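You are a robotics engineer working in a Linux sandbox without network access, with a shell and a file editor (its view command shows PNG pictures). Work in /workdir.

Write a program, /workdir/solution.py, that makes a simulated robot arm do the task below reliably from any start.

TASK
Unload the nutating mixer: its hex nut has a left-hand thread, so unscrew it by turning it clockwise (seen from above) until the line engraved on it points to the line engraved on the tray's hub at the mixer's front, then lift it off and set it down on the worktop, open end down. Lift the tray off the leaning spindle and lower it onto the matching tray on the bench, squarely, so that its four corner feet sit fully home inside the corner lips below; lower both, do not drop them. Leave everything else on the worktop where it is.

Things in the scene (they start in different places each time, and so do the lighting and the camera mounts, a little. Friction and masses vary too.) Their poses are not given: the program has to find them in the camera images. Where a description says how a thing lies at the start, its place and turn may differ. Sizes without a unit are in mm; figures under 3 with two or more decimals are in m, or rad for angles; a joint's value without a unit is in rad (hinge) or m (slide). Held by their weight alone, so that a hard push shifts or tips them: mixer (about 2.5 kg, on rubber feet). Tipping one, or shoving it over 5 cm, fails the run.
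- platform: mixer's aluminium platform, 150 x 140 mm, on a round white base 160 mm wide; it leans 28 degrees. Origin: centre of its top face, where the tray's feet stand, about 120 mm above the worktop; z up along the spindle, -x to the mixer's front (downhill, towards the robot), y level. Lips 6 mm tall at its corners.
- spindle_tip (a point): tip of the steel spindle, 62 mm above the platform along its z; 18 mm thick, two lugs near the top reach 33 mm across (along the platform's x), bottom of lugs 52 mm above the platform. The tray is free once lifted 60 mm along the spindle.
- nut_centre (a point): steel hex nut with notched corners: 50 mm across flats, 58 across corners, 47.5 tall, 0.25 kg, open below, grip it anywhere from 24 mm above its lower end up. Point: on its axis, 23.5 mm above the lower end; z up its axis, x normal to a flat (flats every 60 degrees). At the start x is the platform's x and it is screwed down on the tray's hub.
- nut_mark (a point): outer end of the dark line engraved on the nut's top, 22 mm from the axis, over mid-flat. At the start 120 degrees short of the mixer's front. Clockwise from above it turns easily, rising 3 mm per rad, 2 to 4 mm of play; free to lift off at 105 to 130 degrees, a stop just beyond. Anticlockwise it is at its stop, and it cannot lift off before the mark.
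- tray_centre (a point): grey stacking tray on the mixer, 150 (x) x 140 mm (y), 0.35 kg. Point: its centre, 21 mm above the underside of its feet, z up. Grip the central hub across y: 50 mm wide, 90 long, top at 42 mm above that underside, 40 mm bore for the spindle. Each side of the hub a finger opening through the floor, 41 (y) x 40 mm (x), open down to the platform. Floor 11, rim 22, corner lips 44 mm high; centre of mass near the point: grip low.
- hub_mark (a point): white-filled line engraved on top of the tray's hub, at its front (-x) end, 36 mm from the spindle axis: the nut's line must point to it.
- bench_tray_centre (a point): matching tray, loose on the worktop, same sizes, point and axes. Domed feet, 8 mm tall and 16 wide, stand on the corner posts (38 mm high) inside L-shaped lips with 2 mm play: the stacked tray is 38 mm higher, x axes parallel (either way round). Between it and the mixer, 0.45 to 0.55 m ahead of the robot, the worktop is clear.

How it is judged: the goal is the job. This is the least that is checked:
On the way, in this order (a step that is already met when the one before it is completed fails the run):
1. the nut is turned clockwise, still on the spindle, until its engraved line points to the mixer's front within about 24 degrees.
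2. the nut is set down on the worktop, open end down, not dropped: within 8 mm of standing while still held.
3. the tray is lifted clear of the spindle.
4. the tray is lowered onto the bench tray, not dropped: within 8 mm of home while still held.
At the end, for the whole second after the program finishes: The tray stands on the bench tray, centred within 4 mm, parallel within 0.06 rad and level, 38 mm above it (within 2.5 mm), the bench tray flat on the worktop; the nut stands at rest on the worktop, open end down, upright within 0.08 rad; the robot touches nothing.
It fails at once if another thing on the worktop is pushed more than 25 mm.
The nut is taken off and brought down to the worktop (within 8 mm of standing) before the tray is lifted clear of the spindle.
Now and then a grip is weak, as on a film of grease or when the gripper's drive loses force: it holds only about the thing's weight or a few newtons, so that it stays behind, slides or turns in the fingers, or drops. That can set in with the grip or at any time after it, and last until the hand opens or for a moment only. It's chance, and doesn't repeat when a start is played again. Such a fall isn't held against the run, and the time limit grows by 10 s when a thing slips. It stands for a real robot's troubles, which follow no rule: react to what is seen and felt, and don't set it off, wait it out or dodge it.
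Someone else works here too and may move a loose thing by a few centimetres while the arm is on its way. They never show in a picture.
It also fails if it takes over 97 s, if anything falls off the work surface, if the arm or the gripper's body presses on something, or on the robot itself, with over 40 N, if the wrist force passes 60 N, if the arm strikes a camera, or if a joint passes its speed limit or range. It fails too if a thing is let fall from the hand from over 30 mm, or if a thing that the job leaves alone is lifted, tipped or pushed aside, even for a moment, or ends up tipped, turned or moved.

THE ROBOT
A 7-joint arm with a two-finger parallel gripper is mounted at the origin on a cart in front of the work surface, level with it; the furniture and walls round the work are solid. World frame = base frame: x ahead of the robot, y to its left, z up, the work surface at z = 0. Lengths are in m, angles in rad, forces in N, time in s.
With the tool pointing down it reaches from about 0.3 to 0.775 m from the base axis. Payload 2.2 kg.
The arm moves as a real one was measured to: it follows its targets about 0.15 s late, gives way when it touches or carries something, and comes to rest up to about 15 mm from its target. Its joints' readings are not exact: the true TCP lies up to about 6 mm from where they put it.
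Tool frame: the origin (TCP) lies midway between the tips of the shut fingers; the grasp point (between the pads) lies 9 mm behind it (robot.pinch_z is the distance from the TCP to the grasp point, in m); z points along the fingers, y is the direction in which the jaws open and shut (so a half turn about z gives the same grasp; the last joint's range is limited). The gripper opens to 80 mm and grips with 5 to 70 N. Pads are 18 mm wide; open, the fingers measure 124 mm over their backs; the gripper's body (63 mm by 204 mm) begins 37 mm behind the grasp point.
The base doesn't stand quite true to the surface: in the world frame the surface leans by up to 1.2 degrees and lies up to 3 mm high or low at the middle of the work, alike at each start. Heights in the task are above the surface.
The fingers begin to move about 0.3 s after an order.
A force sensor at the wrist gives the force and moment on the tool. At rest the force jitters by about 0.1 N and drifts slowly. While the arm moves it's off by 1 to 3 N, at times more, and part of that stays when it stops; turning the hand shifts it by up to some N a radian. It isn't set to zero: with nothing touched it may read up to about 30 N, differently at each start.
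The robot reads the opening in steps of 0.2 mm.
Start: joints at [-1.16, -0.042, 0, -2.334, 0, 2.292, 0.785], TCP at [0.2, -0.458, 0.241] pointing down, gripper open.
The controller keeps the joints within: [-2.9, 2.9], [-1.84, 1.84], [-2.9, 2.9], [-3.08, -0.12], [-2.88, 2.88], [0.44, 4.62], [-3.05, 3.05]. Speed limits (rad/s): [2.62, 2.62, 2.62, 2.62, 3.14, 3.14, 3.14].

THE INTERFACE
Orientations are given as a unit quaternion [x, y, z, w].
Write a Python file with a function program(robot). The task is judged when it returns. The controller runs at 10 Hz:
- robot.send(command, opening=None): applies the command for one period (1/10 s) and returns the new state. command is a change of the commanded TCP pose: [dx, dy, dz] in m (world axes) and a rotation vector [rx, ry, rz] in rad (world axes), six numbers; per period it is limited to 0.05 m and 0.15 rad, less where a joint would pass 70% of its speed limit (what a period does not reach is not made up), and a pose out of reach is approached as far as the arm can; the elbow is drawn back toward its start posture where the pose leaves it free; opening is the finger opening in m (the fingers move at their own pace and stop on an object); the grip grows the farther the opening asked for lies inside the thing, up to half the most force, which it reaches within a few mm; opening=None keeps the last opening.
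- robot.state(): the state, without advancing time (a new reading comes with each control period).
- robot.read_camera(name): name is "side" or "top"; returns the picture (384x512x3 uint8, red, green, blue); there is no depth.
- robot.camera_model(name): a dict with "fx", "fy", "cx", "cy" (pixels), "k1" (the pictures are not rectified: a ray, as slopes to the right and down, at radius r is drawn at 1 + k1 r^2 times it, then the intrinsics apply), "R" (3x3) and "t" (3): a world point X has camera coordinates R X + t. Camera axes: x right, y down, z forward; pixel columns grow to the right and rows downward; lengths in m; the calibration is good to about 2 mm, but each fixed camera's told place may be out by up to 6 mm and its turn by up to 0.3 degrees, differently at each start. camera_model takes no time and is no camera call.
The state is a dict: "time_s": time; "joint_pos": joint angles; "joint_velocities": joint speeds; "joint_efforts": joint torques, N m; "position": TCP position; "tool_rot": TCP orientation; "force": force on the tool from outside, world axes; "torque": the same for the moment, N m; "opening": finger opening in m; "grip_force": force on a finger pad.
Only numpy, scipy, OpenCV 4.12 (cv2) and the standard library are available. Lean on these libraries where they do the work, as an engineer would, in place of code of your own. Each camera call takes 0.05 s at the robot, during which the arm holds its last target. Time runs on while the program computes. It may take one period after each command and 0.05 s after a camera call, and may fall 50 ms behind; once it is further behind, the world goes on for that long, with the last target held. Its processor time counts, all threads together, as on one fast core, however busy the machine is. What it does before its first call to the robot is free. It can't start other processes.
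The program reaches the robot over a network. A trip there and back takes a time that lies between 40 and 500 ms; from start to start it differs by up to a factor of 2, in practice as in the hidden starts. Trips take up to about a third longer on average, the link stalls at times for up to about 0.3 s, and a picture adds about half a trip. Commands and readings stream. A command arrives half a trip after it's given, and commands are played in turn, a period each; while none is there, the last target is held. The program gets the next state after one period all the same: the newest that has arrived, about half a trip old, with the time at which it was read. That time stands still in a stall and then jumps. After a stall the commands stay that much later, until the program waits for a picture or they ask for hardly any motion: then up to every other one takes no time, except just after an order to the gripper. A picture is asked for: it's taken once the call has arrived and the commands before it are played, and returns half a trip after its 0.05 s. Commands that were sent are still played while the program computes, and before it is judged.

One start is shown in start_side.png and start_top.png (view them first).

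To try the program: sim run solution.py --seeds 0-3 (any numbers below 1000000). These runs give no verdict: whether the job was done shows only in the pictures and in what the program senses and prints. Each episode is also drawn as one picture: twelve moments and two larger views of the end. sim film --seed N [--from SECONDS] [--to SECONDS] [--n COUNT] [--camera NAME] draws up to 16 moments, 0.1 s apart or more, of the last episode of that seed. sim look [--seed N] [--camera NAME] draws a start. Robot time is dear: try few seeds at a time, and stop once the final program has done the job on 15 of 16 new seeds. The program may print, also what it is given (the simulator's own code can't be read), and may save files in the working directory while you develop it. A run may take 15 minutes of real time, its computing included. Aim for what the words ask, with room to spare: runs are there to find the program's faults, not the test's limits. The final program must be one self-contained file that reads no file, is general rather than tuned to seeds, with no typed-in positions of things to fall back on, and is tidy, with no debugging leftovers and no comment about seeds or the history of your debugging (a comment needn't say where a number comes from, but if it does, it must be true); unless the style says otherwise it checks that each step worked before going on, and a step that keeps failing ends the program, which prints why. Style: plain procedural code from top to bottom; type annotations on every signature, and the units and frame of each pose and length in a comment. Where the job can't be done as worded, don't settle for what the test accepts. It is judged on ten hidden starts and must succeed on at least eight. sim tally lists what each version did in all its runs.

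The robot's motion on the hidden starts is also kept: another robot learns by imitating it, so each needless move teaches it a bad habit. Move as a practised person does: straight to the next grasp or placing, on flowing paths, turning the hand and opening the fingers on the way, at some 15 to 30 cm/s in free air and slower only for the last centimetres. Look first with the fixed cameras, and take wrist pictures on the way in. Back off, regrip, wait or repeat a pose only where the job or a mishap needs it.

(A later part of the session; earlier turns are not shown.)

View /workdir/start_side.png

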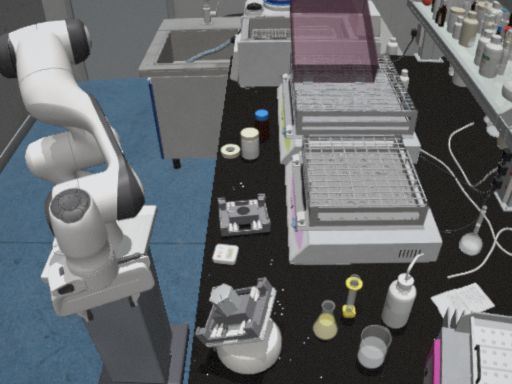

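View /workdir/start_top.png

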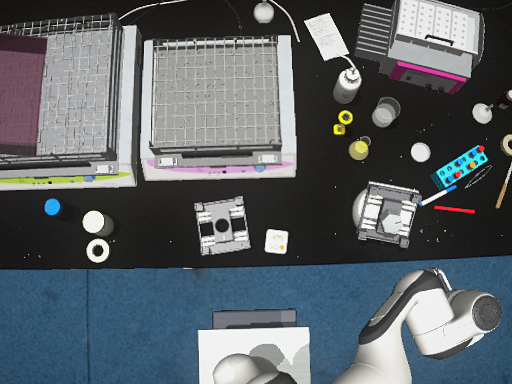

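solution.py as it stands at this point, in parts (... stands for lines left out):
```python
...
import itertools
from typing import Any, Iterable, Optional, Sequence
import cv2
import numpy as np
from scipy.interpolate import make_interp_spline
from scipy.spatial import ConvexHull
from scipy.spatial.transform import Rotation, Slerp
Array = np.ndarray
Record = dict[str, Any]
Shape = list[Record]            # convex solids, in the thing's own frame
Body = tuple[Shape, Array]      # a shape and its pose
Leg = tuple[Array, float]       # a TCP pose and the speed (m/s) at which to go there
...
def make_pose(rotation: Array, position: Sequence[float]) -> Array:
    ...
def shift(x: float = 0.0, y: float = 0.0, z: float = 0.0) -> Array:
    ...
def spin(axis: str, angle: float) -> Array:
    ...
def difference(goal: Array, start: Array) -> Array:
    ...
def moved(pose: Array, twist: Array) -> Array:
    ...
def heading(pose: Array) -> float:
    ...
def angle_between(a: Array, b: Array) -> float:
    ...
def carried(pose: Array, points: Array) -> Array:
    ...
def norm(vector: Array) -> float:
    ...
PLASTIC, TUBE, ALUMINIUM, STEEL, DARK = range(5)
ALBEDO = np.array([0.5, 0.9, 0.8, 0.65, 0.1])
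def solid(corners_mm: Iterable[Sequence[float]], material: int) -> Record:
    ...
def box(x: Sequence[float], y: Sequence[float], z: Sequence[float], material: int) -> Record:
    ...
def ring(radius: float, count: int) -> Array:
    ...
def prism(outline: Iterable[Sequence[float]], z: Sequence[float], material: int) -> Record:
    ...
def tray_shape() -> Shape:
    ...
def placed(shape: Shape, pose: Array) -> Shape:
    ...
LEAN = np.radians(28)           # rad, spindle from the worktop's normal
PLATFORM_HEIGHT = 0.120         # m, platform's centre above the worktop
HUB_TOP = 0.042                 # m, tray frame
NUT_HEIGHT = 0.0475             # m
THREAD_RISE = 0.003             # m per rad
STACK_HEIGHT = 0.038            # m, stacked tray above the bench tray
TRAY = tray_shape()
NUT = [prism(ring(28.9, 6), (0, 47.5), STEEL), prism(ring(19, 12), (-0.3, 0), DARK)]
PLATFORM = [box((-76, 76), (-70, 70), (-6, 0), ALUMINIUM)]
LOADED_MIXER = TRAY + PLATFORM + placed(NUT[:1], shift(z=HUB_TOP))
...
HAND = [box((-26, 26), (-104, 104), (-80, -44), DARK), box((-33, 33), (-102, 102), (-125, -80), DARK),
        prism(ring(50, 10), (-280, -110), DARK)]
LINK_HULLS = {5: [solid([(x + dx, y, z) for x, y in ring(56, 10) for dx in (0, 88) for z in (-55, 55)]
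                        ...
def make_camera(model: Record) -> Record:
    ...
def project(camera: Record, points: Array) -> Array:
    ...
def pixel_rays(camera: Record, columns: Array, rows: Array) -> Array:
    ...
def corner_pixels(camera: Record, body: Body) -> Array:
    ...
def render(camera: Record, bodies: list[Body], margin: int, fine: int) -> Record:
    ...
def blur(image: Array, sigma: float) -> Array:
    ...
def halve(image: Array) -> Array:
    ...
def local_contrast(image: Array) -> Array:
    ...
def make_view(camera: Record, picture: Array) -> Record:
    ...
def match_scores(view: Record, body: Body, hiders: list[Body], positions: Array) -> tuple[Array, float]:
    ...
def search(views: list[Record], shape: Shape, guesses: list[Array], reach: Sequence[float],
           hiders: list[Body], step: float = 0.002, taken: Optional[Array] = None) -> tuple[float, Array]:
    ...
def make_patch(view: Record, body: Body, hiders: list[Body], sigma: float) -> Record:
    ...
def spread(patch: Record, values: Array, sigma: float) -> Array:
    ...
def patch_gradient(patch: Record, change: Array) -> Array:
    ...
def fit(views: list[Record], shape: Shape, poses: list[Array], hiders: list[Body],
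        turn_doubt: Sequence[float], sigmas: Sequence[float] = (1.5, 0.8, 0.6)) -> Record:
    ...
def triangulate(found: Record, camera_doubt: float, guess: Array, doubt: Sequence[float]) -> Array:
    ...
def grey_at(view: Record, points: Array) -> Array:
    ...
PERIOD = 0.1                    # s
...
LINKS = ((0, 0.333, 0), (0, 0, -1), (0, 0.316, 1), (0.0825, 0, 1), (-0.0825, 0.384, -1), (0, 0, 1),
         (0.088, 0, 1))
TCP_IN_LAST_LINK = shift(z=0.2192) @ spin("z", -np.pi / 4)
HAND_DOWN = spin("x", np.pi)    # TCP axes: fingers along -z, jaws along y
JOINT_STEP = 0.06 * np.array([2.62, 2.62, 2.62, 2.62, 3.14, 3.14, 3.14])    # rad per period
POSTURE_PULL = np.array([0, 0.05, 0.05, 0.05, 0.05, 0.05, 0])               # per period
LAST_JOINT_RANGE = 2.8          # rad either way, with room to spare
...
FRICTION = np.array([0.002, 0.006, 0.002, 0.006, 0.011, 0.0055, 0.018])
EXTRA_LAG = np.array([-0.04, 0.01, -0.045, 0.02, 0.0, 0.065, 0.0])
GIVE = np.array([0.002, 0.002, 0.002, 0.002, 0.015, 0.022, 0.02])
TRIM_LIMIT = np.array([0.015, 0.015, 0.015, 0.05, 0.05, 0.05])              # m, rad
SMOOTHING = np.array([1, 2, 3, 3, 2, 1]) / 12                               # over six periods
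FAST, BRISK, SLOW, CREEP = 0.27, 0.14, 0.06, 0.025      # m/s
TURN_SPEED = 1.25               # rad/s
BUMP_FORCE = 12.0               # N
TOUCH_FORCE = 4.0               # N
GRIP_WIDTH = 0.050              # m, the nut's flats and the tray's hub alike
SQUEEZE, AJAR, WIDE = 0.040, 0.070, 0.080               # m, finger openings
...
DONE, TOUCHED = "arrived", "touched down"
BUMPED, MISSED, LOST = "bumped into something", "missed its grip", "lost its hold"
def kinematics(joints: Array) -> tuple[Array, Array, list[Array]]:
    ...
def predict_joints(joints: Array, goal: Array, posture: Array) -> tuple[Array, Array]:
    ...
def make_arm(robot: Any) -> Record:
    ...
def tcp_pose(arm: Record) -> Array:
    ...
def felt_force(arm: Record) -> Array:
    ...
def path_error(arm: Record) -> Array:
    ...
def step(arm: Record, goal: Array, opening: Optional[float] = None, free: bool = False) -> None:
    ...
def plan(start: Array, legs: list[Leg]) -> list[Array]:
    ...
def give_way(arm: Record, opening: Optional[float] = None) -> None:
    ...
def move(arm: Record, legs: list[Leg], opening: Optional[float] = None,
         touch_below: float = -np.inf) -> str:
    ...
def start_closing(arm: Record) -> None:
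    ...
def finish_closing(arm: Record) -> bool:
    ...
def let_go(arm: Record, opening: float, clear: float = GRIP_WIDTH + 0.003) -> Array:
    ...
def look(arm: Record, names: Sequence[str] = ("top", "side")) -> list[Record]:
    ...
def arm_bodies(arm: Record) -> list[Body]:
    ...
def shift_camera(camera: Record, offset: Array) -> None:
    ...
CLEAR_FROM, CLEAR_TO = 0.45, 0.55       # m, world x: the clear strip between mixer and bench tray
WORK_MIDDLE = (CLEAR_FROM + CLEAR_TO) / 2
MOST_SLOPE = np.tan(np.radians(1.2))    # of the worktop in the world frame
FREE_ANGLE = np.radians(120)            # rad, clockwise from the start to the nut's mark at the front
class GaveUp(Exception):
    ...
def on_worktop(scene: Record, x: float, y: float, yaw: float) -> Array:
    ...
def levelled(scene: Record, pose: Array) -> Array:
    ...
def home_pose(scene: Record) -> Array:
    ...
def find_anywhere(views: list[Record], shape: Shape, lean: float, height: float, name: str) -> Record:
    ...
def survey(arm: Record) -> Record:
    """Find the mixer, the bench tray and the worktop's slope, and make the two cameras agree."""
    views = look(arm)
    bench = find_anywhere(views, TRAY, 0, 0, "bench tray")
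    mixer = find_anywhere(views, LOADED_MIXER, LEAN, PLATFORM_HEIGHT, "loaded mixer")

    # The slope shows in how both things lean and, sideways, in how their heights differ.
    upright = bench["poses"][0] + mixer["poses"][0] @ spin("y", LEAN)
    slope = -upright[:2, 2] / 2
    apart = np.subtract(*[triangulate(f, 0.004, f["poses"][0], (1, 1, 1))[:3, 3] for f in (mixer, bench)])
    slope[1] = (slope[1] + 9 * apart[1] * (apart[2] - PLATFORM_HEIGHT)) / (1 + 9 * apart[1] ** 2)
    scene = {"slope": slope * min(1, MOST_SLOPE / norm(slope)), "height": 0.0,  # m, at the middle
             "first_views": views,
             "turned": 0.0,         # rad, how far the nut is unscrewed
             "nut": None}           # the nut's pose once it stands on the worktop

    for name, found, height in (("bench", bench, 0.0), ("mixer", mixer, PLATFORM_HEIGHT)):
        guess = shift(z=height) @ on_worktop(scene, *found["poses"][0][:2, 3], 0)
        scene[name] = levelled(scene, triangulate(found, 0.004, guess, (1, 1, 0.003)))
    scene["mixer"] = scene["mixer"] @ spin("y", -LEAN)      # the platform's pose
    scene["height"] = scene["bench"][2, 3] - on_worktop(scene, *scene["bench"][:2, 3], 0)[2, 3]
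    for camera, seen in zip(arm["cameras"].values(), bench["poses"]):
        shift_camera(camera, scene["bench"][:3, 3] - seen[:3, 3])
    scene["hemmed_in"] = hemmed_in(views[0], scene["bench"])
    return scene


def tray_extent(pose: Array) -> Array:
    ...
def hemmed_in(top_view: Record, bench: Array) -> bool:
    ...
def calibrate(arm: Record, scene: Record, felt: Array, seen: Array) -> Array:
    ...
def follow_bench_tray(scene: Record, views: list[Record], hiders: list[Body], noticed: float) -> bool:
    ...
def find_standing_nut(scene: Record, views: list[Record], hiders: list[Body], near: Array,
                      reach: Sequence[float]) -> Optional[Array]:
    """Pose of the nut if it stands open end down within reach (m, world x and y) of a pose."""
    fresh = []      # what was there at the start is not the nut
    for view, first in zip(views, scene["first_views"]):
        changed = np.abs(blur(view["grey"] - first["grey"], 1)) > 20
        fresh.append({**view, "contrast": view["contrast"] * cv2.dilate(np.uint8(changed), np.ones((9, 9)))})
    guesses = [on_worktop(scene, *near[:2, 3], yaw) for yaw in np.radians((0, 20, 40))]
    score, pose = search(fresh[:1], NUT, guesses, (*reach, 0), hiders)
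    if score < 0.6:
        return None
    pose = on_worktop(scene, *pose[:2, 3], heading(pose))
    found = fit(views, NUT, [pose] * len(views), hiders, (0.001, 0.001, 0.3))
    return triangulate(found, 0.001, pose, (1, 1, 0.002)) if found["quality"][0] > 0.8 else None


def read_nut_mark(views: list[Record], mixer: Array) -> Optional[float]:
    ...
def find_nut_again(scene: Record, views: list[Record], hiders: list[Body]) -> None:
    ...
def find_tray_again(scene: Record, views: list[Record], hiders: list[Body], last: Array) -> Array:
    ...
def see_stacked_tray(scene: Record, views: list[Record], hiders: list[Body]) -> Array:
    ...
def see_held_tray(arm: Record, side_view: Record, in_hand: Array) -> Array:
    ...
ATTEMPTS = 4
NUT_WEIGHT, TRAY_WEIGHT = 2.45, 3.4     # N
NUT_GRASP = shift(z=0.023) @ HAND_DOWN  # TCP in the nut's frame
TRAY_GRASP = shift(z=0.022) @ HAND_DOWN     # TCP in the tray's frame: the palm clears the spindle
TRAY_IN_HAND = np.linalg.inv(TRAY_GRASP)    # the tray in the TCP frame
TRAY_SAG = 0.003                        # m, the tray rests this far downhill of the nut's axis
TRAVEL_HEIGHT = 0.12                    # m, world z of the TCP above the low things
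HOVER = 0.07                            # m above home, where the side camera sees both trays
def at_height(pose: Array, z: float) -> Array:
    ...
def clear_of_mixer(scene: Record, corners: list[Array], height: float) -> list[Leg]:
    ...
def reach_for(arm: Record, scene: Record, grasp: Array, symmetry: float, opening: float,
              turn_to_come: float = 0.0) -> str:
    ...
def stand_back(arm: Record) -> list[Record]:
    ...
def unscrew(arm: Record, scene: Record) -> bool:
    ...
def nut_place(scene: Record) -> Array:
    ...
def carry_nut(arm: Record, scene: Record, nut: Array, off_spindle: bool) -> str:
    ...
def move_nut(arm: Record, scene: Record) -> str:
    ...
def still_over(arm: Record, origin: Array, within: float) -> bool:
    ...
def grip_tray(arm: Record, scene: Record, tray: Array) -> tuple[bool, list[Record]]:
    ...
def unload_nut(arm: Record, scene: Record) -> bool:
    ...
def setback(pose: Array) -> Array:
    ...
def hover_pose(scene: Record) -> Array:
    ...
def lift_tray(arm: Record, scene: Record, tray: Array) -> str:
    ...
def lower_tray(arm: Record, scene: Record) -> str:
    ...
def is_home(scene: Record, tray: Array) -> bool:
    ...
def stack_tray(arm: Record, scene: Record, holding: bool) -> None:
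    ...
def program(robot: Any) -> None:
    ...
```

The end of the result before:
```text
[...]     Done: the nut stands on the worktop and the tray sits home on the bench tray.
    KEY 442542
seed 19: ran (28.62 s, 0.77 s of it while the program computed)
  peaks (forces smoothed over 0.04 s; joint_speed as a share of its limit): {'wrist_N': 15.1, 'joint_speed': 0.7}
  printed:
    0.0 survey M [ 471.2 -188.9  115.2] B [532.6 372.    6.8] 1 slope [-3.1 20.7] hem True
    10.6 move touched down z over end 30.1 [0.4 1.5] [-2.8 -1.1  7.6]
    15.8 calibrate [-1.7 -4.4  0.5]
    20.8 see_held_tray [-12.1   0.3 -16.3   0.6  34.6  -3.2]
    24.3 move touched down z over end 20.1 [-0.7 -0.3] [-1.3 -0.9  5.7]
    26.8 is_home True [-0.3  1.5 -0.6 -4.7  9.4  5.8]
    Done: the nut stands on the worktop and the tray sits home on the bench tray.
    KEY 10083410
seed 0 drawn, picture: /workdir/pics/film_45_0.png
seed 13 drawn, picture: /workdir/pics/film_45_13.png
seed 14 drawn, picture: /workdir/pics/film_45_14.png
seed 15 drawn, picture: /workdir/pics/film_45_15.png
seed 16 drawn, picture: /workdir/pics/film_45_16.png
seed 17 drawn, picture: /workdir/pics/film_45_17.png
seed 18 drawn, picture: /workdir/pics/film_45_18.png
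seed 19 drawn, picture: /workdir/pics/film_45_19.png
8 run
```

```bash
cd /workdir/dev; cat off.py; cat sv.py | head -40; cat a10.py; ls
```

```text
# offline: kinematic sweep of the nominal job against an ideal arm
import pickle,sys
exec(open('../solution.py').read())
np.set_printoptions(precision=2,suppress=True,linewidth=200)
Q0=np.array([-1.16,-.042,0,-2.334,0,2.292,.785])
class R:
    pinch_z=.0088
    def __init__(s): s.q=Q0.copy();s.T=kinematics(Q0)[0];s.Q=[];s.o=.08;s.t=0
    def camera_model(s,n): return pickle.load(open('s0.pkl','rb'))[n+'_m']
    def state(s):
        T=s.arm['goals'][-1] if hasattr(s,'arm') else s.T
        return dict(time_s=s.t,joint_pos=s.q,position=T[:3,3],tool_rot=Rotation.from_matrix(T[:3,:3]).as_quat(),force=np.array([0,0,20. if T[2,3]<.022 and s.arm['load'] else 0]) if hasattr(s,'arm') else np.zeros(3),opening=max(s.o,.05),grip_force=35*(s.o<.05))
    def send(s,c,o=None):
        s.t+=.1;s.o=o or s.o;s.q=s.arm['joints'];s.Q.append(s.q);return s.state()
FRICTION*=0;EXTRA_LAG*=0;GIVE*=0
for x in (.40,.48,.57):
 for y in (-.36,-.14,.11,.36):
  for yaw in (-.33,.33):
    r=R();arm=make_arm(r);r.arm=arm
    sc=dict(slope=np.zeros(2),height=0,turned=0.,nut=None,hemmed_in=False,mixer=shift(x,y,.12)@spin('z',yaw)@spin('y',-LEAN),bench=shift(.5,-np.sign(y)*.25,0))
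    o=move_nut(arm,sc);tray=sc['mixer'];o2=reach_for(arm,sc,tray@TRAY_GRASP,np.pi,AJAR);r.o=.04;o3=lift_tray(arm,sc,tray)
    Q=np.array(r.Q);print(x,y,yaw,o,o2,o3,'%.1f'%r.t,Q.min(0),Q.max(0))
import pickle,sys,os
exec(open('../solution.py').read())
np.set_printoptions(precision=0,suppress=True,linewidth=200)
class R:
    pinch_z=.0088
    def __init__(s,d): s.d=d
    def state(s): return s.d['state']
    def camera_model(s,n): return s.d[n+'_m']
    def read_camera(s,n): return s.d[n][0]
def load(s):
    if os.path.exists(f's{s}.pkl'): return pickle.load(open(f's{s}.pkl','rb'))
    r=pickle.load(open(f'runs/{s}.pkl','rb'));return dict(state=r['pics'][0][3],top_m=r['top'],side_m=r['side'],top=[r['pics'][0][2]],side=[r['pics'][1][2]])
if __name__=='__main__':
  T=[]
  for s in range(60):
    d=load(s);arm=make_arm(R(d))
    try: sc=survey(arm)
    except GaveUp as e: print(s,e);continue
    B,M=sc['bench'],sc['mixer'];far=B[0,3]+tray_extent(B)[0]
    print(s,M[:3,3]*1e3,round(np.degrees(heading(M))),B[:3,3]*1e3,round(np.degrees(heading(B))),'far %.0f'%(far*1e3),'gap %.0f'%(abs(B[1,3]-M[1,3])*1e3),sc['slope']*1e3)
    if far>.59 and B[1,3]>-.25:
        G=np.stack(np.meshgrid(np.linspace(.72,.3,280),B[1,3]+np.linspace(.24,-.24,320),.03,indexing='ij'),-1)[:,:,0]
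        im=cv2.remap(d['top'][0][:,:,::-1].copy(),np.float32(project(arm['cameras']['top'],G)),None,cv2.INTER_CUBIC);cv2.putText(im,f'{s} {B[0,3]:.3f} {B[1,3]:.2f}',(5,270),0,.6,(0,255,255));T.append(im)
  T+=[T[0]*0]*(-len(T)%5);cv2.imwrite('z.png',np.vstack([np.hstack(T[i:i+5]) for i in range(0,len(T),5)]))
import pickle,sys
exec(open('../solution.py').read())
np.set_printoptions(precision=0,suppress=True,linewidth=250)
C=pickle.load(open('cases.pkl','rb'));rng=np.random.default_rng(0)
def run(name,dbt,sig,reach=(.012,0,.012),err=(0,0,0)):
    E=[];S=[]
    for c in C:
        tcp=tcp_pose({'state':c['st']});hid=arm_bodies({'state':c['st']});v=c['view']
        T=make_pose((tcp@HAND_DOWN)[:3,:3],c['true'][:3,3]+err+rng.normal(size=3)*(.003,0,.002))
        sc,p=search([v],TRAY,[T],reach,hid);f=fit([v],TRAY,[p],hid,dbt,sig);T2=triangulate(f,0,T,(.01,.0007,.012));E.append(difference(T2,c['true'])*1e3);S.append((sc,f['quality'][0]))
    E=np.array(E);print(name,E.mean(0).round(1).tolist(),E.std(0).round(1).tolist());print(E.T[[0,2,4]]);return np.array(S)
print('swing')
for sw in (0,.2,-.3,.45):
    R=[]
    for c in C:
        tcp=tcp_pose({'state':c['st']});hid=arm_bodies({'state':c['st']});v=c['view'];pads=tcp@shift(z=-.0088)
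        T=make_pose((tcp@HAND_DOWN)[:3,:3],c['true'][:3,3]+rng.normal(size=3)*(.0015,0,.002));T=pads@spin('y',-sw)@np.linalg.inv(pads)@T
        A=np.arange(-4,5)*.13;s=np.array([search([v],TRAY,[shift(z=-.003)@pads@spin('y',a)@np.linalg.inv(pads)@T],(.008,0,.012),hid)[0] for a in A])
        s0=s[4];s[3:6]=0;R.append((100*(s.max()-s0),100*A[s.argmax()]))
    print(sw);print(np.array(R).T)
a1.py
a10.py
a2.py
a3.py
a4.py
a5.py
a6.py
a7.py
a8.py
a9.py
cases.pkl
e1.py
e1_431.pkl
e1_462.pkl
grab.log
grab.py
hov.py
kin.py
last.log
last.py
logged.py
mk.sh
off.py
off2.py
old
p1_vision.py
p2_arm.py
p3_probe.py
p3_task.py
p3_v1.py
pics
pics.py
pics2.py
poses.pkl
probe.py
run.sh
runs
s0.pkl
s1.pkl
s10.pkl
s11.pkl
s2.pkl
s20.pkl
s21.pkl
s22.pkl
s23.pkl
s24.pkl
s25.pkl
s26.pkl
s27.pkl
s28.pkl
s29.pkl
s3.pkl
s30.pkl
s31.pkl
s32.pkl
s33.pkl
s34.pkl
s35.pkl
s36.pkl
s37.pkl
s38.pkl
s39.pkl
s4.pkl
s40.pkl
s41.pkl
s42.pkl
s43.pkl
s44.pkl
s45.pkl
s46.pkl
s47.pkl
s48.pkl
s49.pkl
s5.pkl
s50.pkl
s51.pkl
s52.pkl
s53.pkl
s54.pkl
s55.pkl
s56.pkl
s57.pkl
s58.pkl
s59.pkl
s6.pkl
s7.pkl
s8.pkl
s9.pkl
show.py
sv.py
t1.py
t2.py
t3.py
v1.py
vis.py
vis2.py
wrap.py
z.png
z0.png
z1.png
z2.png
```

```bash
cd /workdir/dev; cat > cache.py <<'E'
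from sv import *
S={}
for s in range(60):
    arm=make_arm(R(load(s)));sc=survey(arm);sc['first_views']=None;S[s]=sc
pickle.dump(S,open('scenes.pkl','wb'))
E
python3 cache.py
cat > off3.py <<'E'
exec(open('off.py').read().split('for x in')[0])
S=pickle.load(open('scenes.pkl','rb'))
G0=TRAY_GRASP.copy()
for s,sc0 in S.items():
    out=[]
    for tilt in (0,.15,.25):
        TRAY_GRASP=shift(z=.031)@spin('y',tilt)@shift(z=-.009)@HAND_DOWN
        r=R();arm=make_arm(r);r.arm=arm;sc=dict(sc0)
        o=move_nut(arm,sc);n=len(r.Q);tray=sc['mixer'];o2=reach_for(arm,sc,tray@TRAY_GRASP,np.pi,AJAR);r.o=.04;o3=lift_tray(arm,sc,tray)
        Q=np.array(r.Q);sp=np.abs(np.diff(Q,axis=0))/JOINT_STEP
        if tilt==0: out.append('nut q3 %.2f q5 %.2f sp %.2f|'%(np.abs(Q[:n,2]).max(),np.abs(Q[:n,4]).max(),sp[:n,:5].max()))
        out.append('%.1f q3 %.2f q5 %.2f sp %.2f|'%(r.t,np.abs(Q[n:,2]).max(),np.abs(Q[n:,4]).max(),sp[n:,:5].max()))
    print(s,sc0['mixer'][:2,3],'%3.0f'%np.degrees(heading(sc0['mixer'])),*out)
E
python3 off3.py
```

```text
0 [0.49 0.22] -18 nut q3 0.61 q5 0.97 sp 0.44| 17.1 q3 0.42 q5 1.11 sp 0.62| 17.0 q3 0.32 q5 0.67 sp 0.43| 17.0 q3 0.27 q5 0.40 sp 0.43|
1 [ 0.49 -0.17]  14 nut q3 0.25 q5 1.05 sp 0.43| 16.1 q3 0.50 q5 1.28 sp 0.63| 16.1 q3 0.40 q5 0.78 sp 0.44| 16.0 q3 0.35 q5 0.48 sp 0.43|
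2 [0.47 0.3 ] -15 nut q3 0.66 q5 0.95 sp 0.39| 18.4 q3 0.51 q5 1.04 sp 0.46| 18.3 q3 0.44 q5 0.66 sp 0.42| 18.3 q3 0.39 q5 0.41 sp 0.41|
3 [ 0.55 -0.35]   2 nut q3 0.31 q5 0.79 sp 0.31| 17.4 q3 0.47 q5 0.81 sp 0.41| 17.4 q3 0.39 q5 0.46 sp 0.38| 17.4 q3 0.35 q5 0.29 sp 0.38|
4 [0.46 0.18] -16 nut q3 0.66 q5 0.95 sp 0.47| 17.1 q3 0.54 q5 1.27 sp 0.69| 17.1 q3 0.36 q5 0.75 sp 0.45| 17.1 q3 0.32 q5 0.42 sp 0.44|
5 [ 0.43 -0.2 ]  -9 nut q3 0.52 q5 1.11 sp 0.53| 16.4 q3 1.83 q5 0.74 sp 0.95| 15.7 q3 0.38 q5 0.80 sp 0.49| 15.7 q3 0.33 q5 0.39 sp 0.45|
6 [0.43 0.23]  -5 nut q3 1.25 q5 0.63 sp 0.77| 17.0 q3 0.92 q5 1.38 sp 0.89| 17.0 q3 0.46 q5 0.80 sp 0.47| 16.9 q3 0.35 q5 0.44 sp 0.45|
7 [ 0.51 -0.29] -10 nut q3 0.21 q5 0.95 sp 0.37| 16.4 q3 0.44 q5 1.15 sp 0.64| 16.4 q3 0.38 q5 0.56 sp 0.40| 16.4 q3 0.35 q5 0.33 sp 0.40|
8 [0.42 0.33]   9 nut q3 0.65 q5 1.02 sp 0.57| 18.4 q3 0.52 q5 1.27 sp 0.76| 18.4 q3 0.44 q5 0.67 sp 0.42| 18.4 q3 0.39 q5 0.36 sp 0.42|
9 [ 0.56 -0.29]   8 nut q3 0.21 q5 0.85 sp 0.34| 16.0 q3 0.38 q5 0.88 sp 0.56| 16.0 q3 0.33 q5 0.51 sp 0.42| 16.0 q3 0.29 q5 0.32 sp 0.42|
10 [0.53 0.27] -13 nut q3 0.60 q5 0.96 sp 0.37| 18.9 q3 0.51 q5 0.99 sp 0.51| 18.9 q3 0.41 q5 0.57 sp 0.38| 18.9 q3 0.36 q5 0.34 sp 0.37|
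11 [0.51 0.13] -17 nut q3 0.55 q5 1.03 sp 0.59| 16.9 q3 0.39 q5 1.28 sp 0.77| 16.9 q3 0.33 q5 0.68 sp 0.44| 16.9 q3 0.29 q5 0.36 sp 0.44|
12 [ 0.46 -0.34] -12 nut q3 0.29 q5 1.00 sp 0.40| 16.8 q3 0.56 q5 1.21 sp 0.65| 16.8 q3 0.44 q5 0.65 sp 0.41| 16.8 q3 0.39 q5 0.39 sp 0.40|
13 [ 0.5 -0.2]  -9 nut q3 0.24 q5 1.01 sp 0.50| 16.6 q3 0.53 q5 1.36 sp 0.89| 16.4 q3 0.39 q5 0.56 sp 0.41| 16.4 q3 0.35 q5 0.29 sp 0.41|
14 [ 0.6 -0.2]  11 nut q3 0.23 q5 0.86 sp 0.32| 16.3 q3 0.48 q5 0.91 sp 0.53| 16.3 q3 0.39 q5 0.49 sp 0.39| 16.3 q3 0.35 q5 0.31 sp 0.39|
15 [0.53 0.29] -17 nut q3 0.63 q5 0.94 sp 0.33| 19.1 q3 0.47 q5 0.93 sp 0.41| 19.1 q3 0.40 q5 0.56 sp 0.38| 19.1 q3 0.36 q5 0.35 sp 0.38|
16 [ 0.52 -0.25]  -6 nut q3 0.23 q5 0.95 sp 0.38| 16.7 q3 0.43 q5 1.17 sp 0.66| 16.7 q3 0.37 q5 0.56 sp 0.40| 16.7 q3 0.34 q5 0.33 sp 0.39|
17 [0.48 0.24]  -6 nut q3 0.62 q5 1.03 sp 0.54| 17.5 q3 0.61 q5 1.27 sp 0.72| 17.5 q3 0.47 q5 0.70 sp 0.43| 17.5 q3 0.41 q5 0.38 sp 0.43|
18 [ 0.48 -0.16] -16 nut q3 0.38 q5 0.94 sp 0.58| 19.0 q3 2.46 q5 0.63 sp 0.99| 16.6 q3 0.32 q5 0.44 sp 0.42| 16.6 q3 0.30 q5 0.20 sp 0.42|
19 [ 0.47 -0.19] -16 nut q3 0.30 q5 1.04 sp 0.55| 19.1 q3 2.40 q5 0.74 sp 0.87| 16.8 q3 0.34 q5 0.53 sp 0.44| 16.8 q3 0.31 q5 0.25 sp 0.45|
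20 [ 0.44 -0.38]   1 nut q3 0.35 q5 0.90 sp 0.41| 17.7 q3 0.58 q5 1.06 sp 0.39| 17.7 q3 0.50 q5 0.66 sp 0.39| 17.7 q3 0.45 q5 0.43 sp 0.39|
21 [0.46 0.23] -15 nut q3 0.65 q5 0.94 sp 0.46| 17.1 q3 0.44 q5 1.19 sp 0.58| 17.1 q3 0.38 q5 0.73 sp 0.45| 17.1 q3 0.34 q5 0.43 sp 0.44|
22 [ 0.45 -0.31]   4 nut q3 0.30 q5 1.00 sp 0.40| 16.9 q3 0.52 q5 1.19 sp 0.47| 16.8 q3 0.45 q5 0.76 sp 0.41| 16.8 q3 0.41 q5 0.49 sp 0.41|
23 [0.44 0.19] -15 nut q3 1.18 q5 0.65 sp 0.57| 16.8 q3 0.68 q5 1.28 sp 0.70| 16.8 q3 0.42 q5 0.76 sp 0.45| 16.8 q3 0.33 q5 0.43 sp 0.45|
24 [ 0.5 -0.3]  -1 nut q3 0.26 q5 0.95 sp 0.36| 16.2 q3 0.50 q5 1.11 sp 0.62| 16.2 q3 0.41 q5 0.61 sp 0.40| 16.2 q3 0.36 q5 0.37 sp 0.40|
25 [0.46 0.24]  -5 nut q3 0.64 q5 1.00 sp 0.51| 17.5 q3 0.52 q5 1.27 sp 0.71| 17.5 q3 0.41 q5 0.71 sp 0.44| 17.5 q3 0.36 q5 0.39 sp 0.43|
26 [0.47 0.3 ]   6 nut q3 0.56 q5 1.02 sp 0.61| 18.0 q3 0.55 q5 1.21 sp 0.72| 18.0 q3 0.45 q5 0.57 sp 0.42| 17.9 q3 0.41 q5 0.30 sp 0.41|
27 [ 0.47 -0.14]  -7 nut q3 0.47 q5 0.99 sp 0.50| 16.2 q3 2.04 q5 0.49 sp 0.98| 15.1 q3 0.25 q5 0.61 sp 0.44| 15.0 q3 0.22 q5 0.26 sp 0.44|
28 [0.44 0.22] -17 nut q3 0.68 q5 0.93 sp 0.48| 18.4 q3 0.79 q5 1.24 sp 0.71| 18.4 q3 0.47 q5 0.79 sp 0.42| 18.4 q3 0.41 q5 0.48 sp 0.41|
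29 [0.43 0.29]  -9 nut q3 0.67 q5 0.94 sp 0.45| 17.9 q3 0.52 q5 1.15 sp 0.52| 17.9 q3 0.43 q5 0.71 sp 0.43| 17.9 q3 0.39 q5 0.43 sp 0.43|
30 [0.45 0.26]   2 nut q3 0.63 q5 1.00 sp 0.57| 17.2 q3 0.45 q5 1.28 sp 0.79| 17.2 q3 0.38 q5 0.65 sp 0.44| 17.2 q3 0.34 q5 0.33 sp 0.43|
31 [ 0.54 -0.28]  -2 nut q3 0.17 q5 0.89 sp 0.36| 15.5 q3 0.38 q5 0.97 sp 0.74| 15.5 q3 0.31 q5 0.49 sp 0.43| 15.5 q3 0.27 q5 0.29 sp 0.43|
32 [ 0.51 -0.31]  -7 nut q3 0.26 q5 0.92 sp 0.36| 16.8 q3 0.46 q5 1.08 sp 0.55| 16.8 q3 0.40 q5 0.56 sp 0.40| 16.8 q3 0.36 q5 0.34 sp 0.39|
33 [ 0.49 -0.23] -10 nut q3 0.22 q5 1.07 sp 0.47| 16.5 q3 0.45 q5 1.40 sp 0.97| 16.4 q3 0.36 q5 0.64 sp 0.41| 16.4 q3 0.33 q5 0.35 sp 0.41|
34 [0.44 0.26]   4 nut q3 1.04 q5 0.95 sp 0.73| 17.6 q3 0.58 q5 1.35 sp 0.92| 17.6 q3 0.44 q5 0.68 sp 0.44| 17.6 q3 0.39 q5 0.35 sp 0.44|
35 [ 0.51 -0.36]  15 nut q3 0.38 q5 0.81 sp 0.39| 18.1 q3 0.54 q5 0.89 sp 0.38| 18.1 q3 0.46 q5 0.58 sp 0.38| 18.1 q3 0.41 q5 0.40 sp 0.38|
36 [0.49 0.17]  -4 nut q3 0.92 q5 0.99 sp 0.62| 17.4 q3 0.51 q5 1.36 sp 0.99| 17.4 q3 0.39 q5 0.62 sp 0.44| 17.4 q3 0.34 q5 0.29 sp 0.43|
37 [ 0.44 -0.39]   6 nut q3 0.29 q5 0.88 sp 0.35| 16.4 q3 0.58 q5 0.99 sp 0.47| 16.4 q3 0.46 q5 0.64 sp 0.41| 16.4 q3 0.40 q5 0.42 sp 0.40|
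38 [0.45 0.31]   3 nut q3 0.62 q5 1.02 sp 0.57| 17.9 q3 0.49 q5 1.23 sp 0.69| 17.9 q3 0.40 q5 0.65 sp 0.43| 17.9 q3 0.36 q5 0.36 sp 0.42|
39 [ 0.5  -0.12]  -7 nut q3 0.26 q5 1.03 sp 0.54| 16.0 q3 0.81 q5 1.59 sp 0.95| 15.1 q3 0.23 q5 0.47 sp 0.44| 15.1 q3 0.21 q5 0.21 sp 0.44|
40 [ 0.49 -0.26] -16 nut q3 0.18 q5 0.95 sp 0.44| 16.0 q3 0.44 q5 1.28 sp 0.99| 16.0 q3 0.36 q5 0.52 sp 0.41| 16.0 q3 0.32 q5 0.29 sp 0.41|
41 [0.46 0.22]  10 nut q3 1.26 q5 0.63 sp 0.75| 19.1 q3 2.19 q5 0.67 sp 0.98| 17.9 q3 0.41 q5 0.59 sp 0.48| 17.9 q3 0.33 q5 0.25 sp 0.41|
42 [0.43 0.3 ]   6 nut q3 0.67 q5 1.00 sp 0.51| 18.6 q3 0.65 q5 1.31 sp 0.87| 18.6 q3 0.50 q5 0.69 sp 0.42| 18.6 q3 0.44 q5 0.37 sp 0.42|
43 [0.45 0.27]  11 nut q3 0.97 q5 1.00 sp 0.65| 19.2 q3 0.64 q5 1.39 sp 0.71| 18.9 q3 0.44 q5 0.58 sp 0.45| 18.9 q3 0.39 q5 0.31 sp 0.46|
44 [0.49 0.19]  15 nut q3 0.49 q5 0.66 sp 0.80| 17.6 q3 0.44 q5 1.29 sp 0.97| 17.1 q3 0.34 q5 0.27 sp 0.42| 17.1 q3 0.32 q5 0.27 sp 0.42|
45 [0.48 0.24]  10 nut q3 0.83 q5 1.06 sp 0.77| 18.6 q3 0.56 q5 1.37 sp 0.99| 18.4 q3 0.44 q5 0.53 sp 0.39| 18.4 q3 0.39 q5 0.32 sp 0.38|
46 [0.45 0.24]   3 nut q3 1.24 q5 0.72 sp 0.74| 19.4 q3 1.94 q5 0.82 sp 0.95| 18.7 q3 0.47 q5 0.70 sp 0.48| 18.7 q3 0.39 q5 0.35 sp 0.42|
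47 [0.43 0.37] -15 nut q3 0.73 q5 0.93 sp 0.37| 19.5 q3 0.68 q5 0.99 sp 0.40| 19.5 q3 0.52 q5 0.67 sp 0.40| 19.5 q3 0.46 q5 0.44 sp 0.40|
48 [0.52 0.34]   6 nut q3 0.55 q5 0.97 sp 0.44| 19.6 q3 0.52 q5 0.98 sp 0.52| 19.6 q3 0.42 q5 0.49 sp 0.38| 19.6 q3 0.38 q5 0.31 sp 0.37|
49 [0.5  0.25]   3 nut q3 0.51 q5 1.01 sp 0.60| 18.0 q3 0.53 q5 1.23 sp 0.84| 18.0 q3 0.41 q5 0.54 sp 0.42| 18.0 q3 0.36 q5 0.27 sp 0.41|
50 [0.48 0.15]  15 nut q3 0.48 q5 0.52 sp 0.55| 16.8 q3 0.40 q5 0.22 sp 0.57| 16.8 q3 0.29 q5 0.19 sp 0.44| 16.8 q3 0.28 q5 0.19 sp 0.43|
51 [ 0.45 -0.28] -11 nut q3 0.15 q5 1.08 sp 0.44| 15.8 q3 0.37 q5 1.35 sp 0.86| 15.8 q3 0.33 q5 0.68 sp 0.44| 15.8 q3 0.29 q5 0.38 sp 0.44|
52 [ 0.44 -0.22] -18 nut q3 0.57 q5 0.98 sp 0.58| 17.2 q3 2.11 q5 0.41 sp 0.95| 15.7 q3 0.37 q5 0.60 sp 0.45| 15.7 q3 0.33 q5 0.26 sp 0.44|
53 [ 0.55 -0.26]  14 nut q3 0.20 q5 0.86 sp 0.36| 16.0 q3 0.37 q5 0.94 sp 0.61| 16.0 q3 0.32 q5 0.55 sp 0.43| 16.0 q3 0.29 q5 0.35 sp 0.43|
54 [ 0.48 -0.35]   2 nut q3 0.35 q5 0.89 sp 0.35| 17.6 q3 0.58 q5 1.02 sp 0.46| 17.6 q3 0.46 q5 0.62 sp 0.39| 17.6 q3 0.41 q5 0.39 sp 0.39|
55 [ 0.49 -0.29] -10 nut q3 0.14 q5 0.98 sp 0.38| 16.0 q3 0.41 q5 1.19 sp 0.71| 16.0 q3 0.36 q5 0.58 sp 0.43| 16.0 q3 0.33 q5 0.33 sp 0.43|
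56 [0.45 0.29]   6 nut q3 0.61 q5 1.04 sp 0.58| 18.1 q3 0.48 q5 1.30 sp 0.83| 18.1 q3 0.41 q5 0.64 sp 0.43| 18.1 q3 0.36 q5 0.33 sp 0.42|
57 [0.44 0.16]  -7 nut q3 1.12 q5 0.41 sp 0.75| 17.8 q3 1.65 q5 0.41 sp 0.97| 17.5 q3 0.57 q5 0.75 sp 0.49| 17.5 q3 0.37 q5 0.34 sp 0.46|
58 [ 0.44 -0.32] -11 nut q3 0.35 q5 1.06 sp 0.39| 17.5 q3 0.61 q5 1.33 sp 0.75| 17.5 q3 0.47 q5 0.73 sp 0.39| 17.5 q3 0.42 q5 0.44 sp 0.38|
59 [ 0.49 -0.33]  -5 nut q3 0.24 q5 0.93 sp 0.36| 16.5 q3 0.47 q5 1.10 sp 0.53| 16.5 q3 0.41 q5 0.60 sp 0.40| 16.5 q3 0.37 q5 0.37 sp 0.40|
```

```bash
cd /workdir/dev; sed -i 's/for tilt in (0,.15,.25)/for tilt in (0,.05,.08,.12)/; s/^    out=\[\]/    out=[]\n    if norm(sc0["mixer"][:2,3])>.58: continue/; s/print(s,sc0/print(s,"%.2f"%norm(sc0["mixer"][:2,3]),"B %.3f"%sc0["bench"][0,3],sc0["hemmed_in"],sc0/' off3.py; python3 off3.py | sed 's/nut[^|]*|//'; python3 - <<'E'
import pickle
S=pickle.load(open('/workdir/dev/scenes.pkl','rb'))
print(sorted([(round(s['bench'][0,3],3),round(s['bench'][1,3],2),k,s['hemmed_in']) for k,s in S.items()])[-24:])
E
```

```text
0 0.54 B 0.506 True [0.49 0.22] -18  17.1 q3 0.42 q5 1.11 sp 0.62| 17.0 q3 0.38 q5 0.97 sp 0.52| 17.0 q3 0.36 q5 0.88 sp 0.47| 17.0 q3 0.34 q5 0.76 sp 0.43|
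1 0.52 B 0.457 True [ 0.49 -0.17]  14  16.1 q3 0.50 q5 1.28 sp 0.63| 16.1 q3 0.46 q5 1.12 sp 0.53| 16.1 q3 0.44 q5 1.02 sp 0.48| 16.1 q3 0.42 q5 0.88 sp 0.44|
2 0.56 B 0.478 True [0.47 0.3 ] -15  18.4 q3 0.51 q5 1.04 sp 0.46| 18.4 q3 0.48 q5 0.91 sp 0.42| 18.4 q3 0.47 q5 0.84 sp 0.42| 18.3 q3 0.45 q5 0.73 sp 0.42|
4 0.50 B 0.490 True [0.46 0.18] -16  17.1 q3 0.54 q5 1.27 sp 0.69| 17.1 q3 0.45 q5 1.11 sp 0.59| 17.1 q3 0.41 q5 1.01 sp 0.53| 17.1 q3 0.37 q5 0.86 sp 0.45|
5 0.48 B 0.459 True [ 0.43 -0.2 ]  -9  16.4 q3 1.83 q5 0.74 sp 0.95| 15.8 q3 0.78 q5 1.37 sp 0.98| 15.7 q3 0.59 q5 1.20 sp 0.90| 15.7 q3 0.43 q5 0.96 sp 0.64|
6 0.48 B 0.469 True [0.43 0.23]  -5  17.0 q3 0.92 q5 1.38 sp 0.89| 17.0 q3 0.70 q5 1.19 sp 0.76| 17.0 q3 0.61 q5 1.08 sp 0.67| 17.0 q3 0.51 q5 0.92 sp 0.55|
8 0.54 B 0.513 True [0.42 0.33]   9  18.4 q3 0.52 q5 1.27 sp 0.76| 18.4 q3 0.49 q5 1.07 sp 0.61| 18.4 q3 0.47 q5 0.95 sp 0.52| 18.4 q3 0.45 q5 0.78 sp 0.42|
11 0.53 B 0.551 True [0.51 0.13] -17  16.9 q3 0.39 q5 1.28 sp 0.77| 16.9 q3 0.37 q5 1.08 sp 0.62| 16.9 q3 0.36 q5 0.96 sp 0.54| 16.9 q3 0.34 q5 0.79 sp 0.44|
12 0.57 B 0.486 True [ 0.46 -0.34] -12  16.8 q3 0.56 q5 1.21 sp 0.65| 16.8 q3 0.52 q5 1.01 sp 0.52| 16.8 q3 0.49 q5 0.89 sp 0.45| 16.8 q3 0.46 q5 0.75 sp 0.41|
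13 0.54 B 0.451 True [ 0.5 -0.2]  -9  16.6 q3 0.53 q5 1.36 sp 0.89| 16.4 q3 0.47 q5 1.06 sp 0.81| 16.4 q3 0.45 q5 0.88 sp 0.63| 16.4 q3 0.41 q5 0.68 sp 0.45|
16 0.58 B 0.565 True [ 0.52 -0.25]  -6  16.7 q3 0.43 q5 1.17 sp 0.66| 16.7 q3 0.41 q5 0.93 sp 0.51| 16.7 q3 0.40 q5 0.81 sp 0.43| 16.7 q3 0.39 q5 0.66 sp 0.40|
17 0.53 B 0.415 False [0.48 0.24]  -6  17.5 q3 0.61 q5 1.27 sp 0.72| 17.5 q3 0.56 q5 1.09 sp 0.60| 17.5 q3 0.53 q5 0.97 sp 0.52| 17.5 q3 0.50 q5 0.81 sp 0.44|
18 0.50 B 0.476 True [ 0.48 -0.16] -16  19.0 q3 2.46 q5 0.63 sp 0.99| 16.9 q3 0.49 q5 1.21 sp 0.95| 16.5 q3 0.38 q5 0.91 sp 0.98| 16.6 q3 0.34 q5 0.59 sp 0.53|
19 0.51 B 0.533 True [ 0.47 -0.19] -16  19.1 q3 2.40 q5 0.74 sp 0.87| 17.1 q3 0.52 q5 1.23 sp 0.84| 16.8 q3 0.43 q5 0.98 sp 0.99| 16.8 q3 0.35 q5 0.69 sp 0.59|
21 0.51 B 0.549 True [0.46 0.23] -15  17.1 q3 0.44 q5 1.19 sp 0.58| 17.1 q3 0.41 q5 1.04 sp 0.50| 17.1 q3 0.40 q5 0.95 sp 0.45| 17.1 q3 0.39 q5 0.82 sp 0.45|
22 0.54 B 0.530 True [ 0.45 -0.31]   4  16.9 q3 0.52 q5 1.19 sp 0.47| 16.9 q3 0.50 q5 1.05 sp 0.42| 16.9 q3 0.48 q5 0.97 sp 0.42| 16.8 q3 0.47 q5 0.85 sp 0.42|
23 0.48 B 0.497 True [0.44 0.19] -15  16.8 q3 0.68 q5 1.28 sp 0.70| 16.8 q3 0.57 q5 1.12 sp 0.61| 16.8 q3 0.52 q5 1.02 sp 0.55| 16.8 q3 0.46 q5 0.87 sp 0.47|
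25 0.52 B 0.490 True [0.46 0.24]  -5  17.5 q3 0.52 q5 1.27 sp 0.71| 17.5 q3 0.48 q5 1.09 sp 0.60| 17.5 q3 0.45 q5 0.97 sp 0.52| 17.5 q3 0.43 q5 0.82 sp 0.44|
26 0.56 B 0.431 False [0.47 0.3 ]   6  18.0 q3 0.55 q5 1.21 sp 0.72| 18.0 q3 0.51 q5 0.99 sp 0.56| 18.0 q3 0.49 q5 0.85 sp 0.47| 18.0 q3 0.47 q5 0.68 sp 0.42|
27 0.49 B 0.543 True [ 0.47 -0.14]  -7  16.2 q3 2.04 q5 0.49 sp 0.98| 15.3 q3 0.66 q5 1.32 sp 0.90| 15.1 q3 0.47 q5 1.09 sp 0.88| 15.1 q3 0.32 q5 0.79 sp 0.54|
28 0.49 B 0.503 False [0.44 0.22] -17  18.4 q3 0.79 q5 1.24 sp 0.71| 18.4 q3 0.64 q5 1.10 sp 0.60| 18.4 q3 0.57 q5 1.01 sp 0.54| 18.4 q3 0.50 q5 0.88 sp 0.46|
29 0.52 B 0.481 True [0.43 0.29]  -9  17.9 q3 0.52 q5 1.15 sp 0.52| 17.9 q3 0.49 q5 1.01 sp 0.46| 17.9 q3 0.47 q5 0.92 sp 0.44| 17.9 q3 0.45 q5 0.80 sp 0.44|
30 0.53 B 0.424 False [0.45 0.26]   2  17.2 q3 0.45 q5 1.28 sp 0.79| 17.2 q3 0.43 q5 1.07 sp 0.63| 17.2 q3 0.41 q5 0.94 sp 0.54| 17.2 q3 0.39 q5 0.77 sp 0.44|
33 0.54 B 0.494 True [ 0.49 -0.23] -10  16.5 q3 0.45 q5 1.40 sp 0.97| 16.4 q3 0.41 q5 1.13 sp 0.77| 16.4 q3 0.40 q5 0.97 sp 0.64| 16.4 q3 0.38 q5 0.77 sp 0.48|
34 0.51 B 0.462 True [0.44 0.26]   4  17.6 q3 0.58 q5 1.35 sp 0.92| 17.6 q3 0.52 q5 1.13 sp 0.71| 17.6 q3 0.50 q5 0.99 sp 0.60| 17.6 q3 0.46 q5 0.81 sp 0.46|
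36 0.52 B 0.600 True [0.49 0.17]  -4  17.4 q3 0.51 q5 1.36 sp 0.99| 17.4 q3 0.47 q5 1.11 sp 0.72| 17.4 q3 0.44 q5 0.96 sp 0.59| 17.4 q3 0.41 q5 0.76 sp 0.44|
38 0.55 B 0.512 True [0.45 0.31]   3  17.9 q3 0.49 q5 1.23 sp 0.69| 17.9 q3 0.46 q5 1.04 sp 0.56| 17.9 q3 0.44 q5 0.92 sp 0.49| 17.9 q3 0.42 q5 0.76 sp 0.43|
39 0.51 B 0.515 True [ 0.5  -0.12]  -7  16.0 q3 0.81 q5 1.59 sp 0.95| 15.4 q3 0.39 q5 1.18 sp 0.79| 15.2 q3 0.30 q5 0.92 sp 0.78| 15.2 q3 0.25 q5 0.63 sp 0.45|
40 0.55 B 0.486 True [ 0.49 -0.26] -16  16.0 q3 0.44 q5 1.28 sp 0.99| 16.0 q3 0.41 q5 0.97 sp 0.68| 16.0 q3 0.40 q5 0.81 sp 0.54| 16.0 q3 0.37 q5 0.63 sp 0.41|
41 0.51 B 0.599 True [0.46 0.22]  10  19.1 q3 2.19 q5 0.67 sp 0.98| 18.1 q3 0.69 q5 1.23 sp 0.94| 17.9 q3 0.57 q5 1.02 sp 1.00| 17.9 q3 0.46 q5 0.75 sp 0.64|
42 0.53 B 0.440 False [0.43 0.3 ]   6  18.6 q3 0.65 q5 1.31 sp 0.87| 18.6 q3 0.59 q5 1.11 sp 0.69| 18.6 q3 0.56 q5 0.98 sp 0.59| 18.6 q3 0.52 q5 0.81 sp 0.47|
43 0.52 B 0.525 True [0.45 0.27]  11  19.2 q3 0.64 q5 1.39 sp 0.71| 18.9 q3 0.50 q5 1.12 sp 0.86| 18.9 q3 0.48 q5 0.94 sp 0.67| 18.9 q3 0.45 q5 0.72 sp 0.48|
44 0.53 B 0.480 False [0.49 0.19]  15  17.6 q3 0.44 q5 1.29 sp 0.97| 17.1 q3 0.39 q5 0.59 sp 0.65| 17.1 q3 0.37 q5 0.38 sp 0.43| 17.1 q3 0.35 q5 0.27 sp 0.43|
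45 0.54 B 0.461 False [0.48 0.24]  10  18.6 q3 0.56 q5 1.37 sp 0.99| 18.4 q3 0.51 q5 1.06 sp 0.78| 18.4 q3 0.49 q5 0.88 sp 0.60| 18.4 q3 0.46 q5 0.66 sp 0.42|
46 0.50 B 0.459 False [0.45 0.24]   3  19.4 q3 1.94 q5 0.82 sp 0.95| 18.8 q3 0.80 q5 1.20 sp 0.91| 18.7 q3 0.66 q5 1.04 sp 0.83| 18.7 q3 0.53 q5 0.84 sp 0.60|
47 0.56 B 0.604 True [0.43 0.37] -15  19.5 q3 0.68 q5 0.99 sp 0.40| 19.5 q3 0.62 q5 0.89 sp 0.40| 19.5 q3 0.59 q5 0.82 sp 0.40| 19.5 q3 0.55 q5 0.73 sp 0.40|
49 0.56 B 0.512 True [0.5  0.25]   3  18.0 q3 0.53 q5 1.23 sp 0.84| 18.0 q3 0.48 q5 0.98 sp 0.63| 18.0 q3 0.46 q5 0.84 sp 0.52| 18.0 q3 0.43 q5 0.66 sp 0.42|
50 0.50 B 0.495 False [0.48 0.15]  15  16.8 q3 0.40 q5 0.22 sp 0.57| 16.8 q3 0.30 q5 0.20 sp 0.48| 16.8 q3 0.31 q5 0.19 sp 0.44| 16.8 q3 0.30 q5 0.19 sp 0.44|
51 0.53 B 0.545 True [ 0.45 -0.28] -11  15.8 q3 0.37 q5 1.35 sp 0.86| 15.8 q3 0.36 q5 1.12 sp 0.67| 15.8 q3 0.35 q5 0.98 sp 0.56| 15.8 q3 0.34 q5 0.80 sp 0.44|
52 0.49 B 0.501 True [ 0.44 -0.22] -18  17.2 q3 2.11 q5 0.41 sp 0.95| 16.0 q3 0.74 q5 1.34 sp 1.00| 15.8 q3 0.51 q5 1.10 sp 0.91| 15.7 q3 0.39 q5 0.79 sp 0.61|
55 0.57 B 0.479 True [ 0.49 -0.29] -10  16.0 q3 0.41 q5 1.19 sp 0.71| 16.0 q3 0.40 q5 0.96 sp 0.53| 16.0 q3 0.39 q5 0.83 sp 0.45| 16.0 q3 0.37 q5 0.67 sp 0.43|
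56 0.54 B 0.513 True [0.45 0.29]   6  18.1 q3 0.48 q5 1.30 sp 0.83| 18.1 q3 0.46 q5 1.08 sp 0.65| 18.1 q3 0.44 q5 0.94 sp 0.55| 18.1 q3 0.42 q5 0.76 sp 0.43|
57 0.47 B 0.515 True [0.44 0.16]  -7  17.8 q3 1.65 q5 0.41 sp 0.97| 18.1 q3 1.63 q5 0.66 sp 0.86| 17.5 q3 1.06 q5 1.15 sp 0.85| 17.5 q3 0.70 q5 0.91 sp 0.62|
58 0.55 B 0.530 True [ 0.44 -0.32] -11  17.5 q3 0.61 q5 1.33 sp 0.75| 17.5 q3 0.55 q5 1.13 sp 0.62| 17.5 q3 0.52 q5 1.01 sp 0.54| 17.5 q3 0.49 q5 0.85 sp 0.44|
[(np.float64(0.512), np.float64(-0.29), 49, True), (np.float64(0.512), np.float64(-0.2), 38, True), (np.float64(0.512), np.float64(0.22), 59, True), (np.float64(0.513), np.float64(-0.23), 56, True), (np.float64(0.513), np.float64(-0.22), 8, True), (np.float64(0.514), np.float64(0.23), 24, True), (np.float64(0.515), np.float64(-0.37), 57, True), (np.float64(0.515), np.float64(0.17), 39, True), (np.float64(0.523), np.float64(0.28), 54, True), (np.float64(0.525), np.float64(-0.38), 43, True), (np.float64(0.529), np.float64(0.11), 9, True), (np.float64(0.53), np.float64(0.26), 22, True), (np.float64(0.53), np.float64(0.33), 58, True), (np.float64(0.533), np.float64(0.37), 19, True), (np.float64(0.542), np.float64(0.25), 7, True), (np.float64(0.543), np.float64(0.15), 27, True), (np.float64(0.545), np.float64(0.11), 51, True), (np.float64(0.549), np.float64(-0.19), 21, True), (np.float64(0.551), np.float64(-0.28), 11, True), (np.float64(0.565), np.float64(0.31), 16, True), (np.float64(0.578), np.float64(-0.32), 15, True), (np.float64(0.599), np.float64(-0.32), 41, True), (np.float64(0.6), np.float64(-0.3), 36, True), (np.float64(0.604), np.float64(-0.24), 47, True)]
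```

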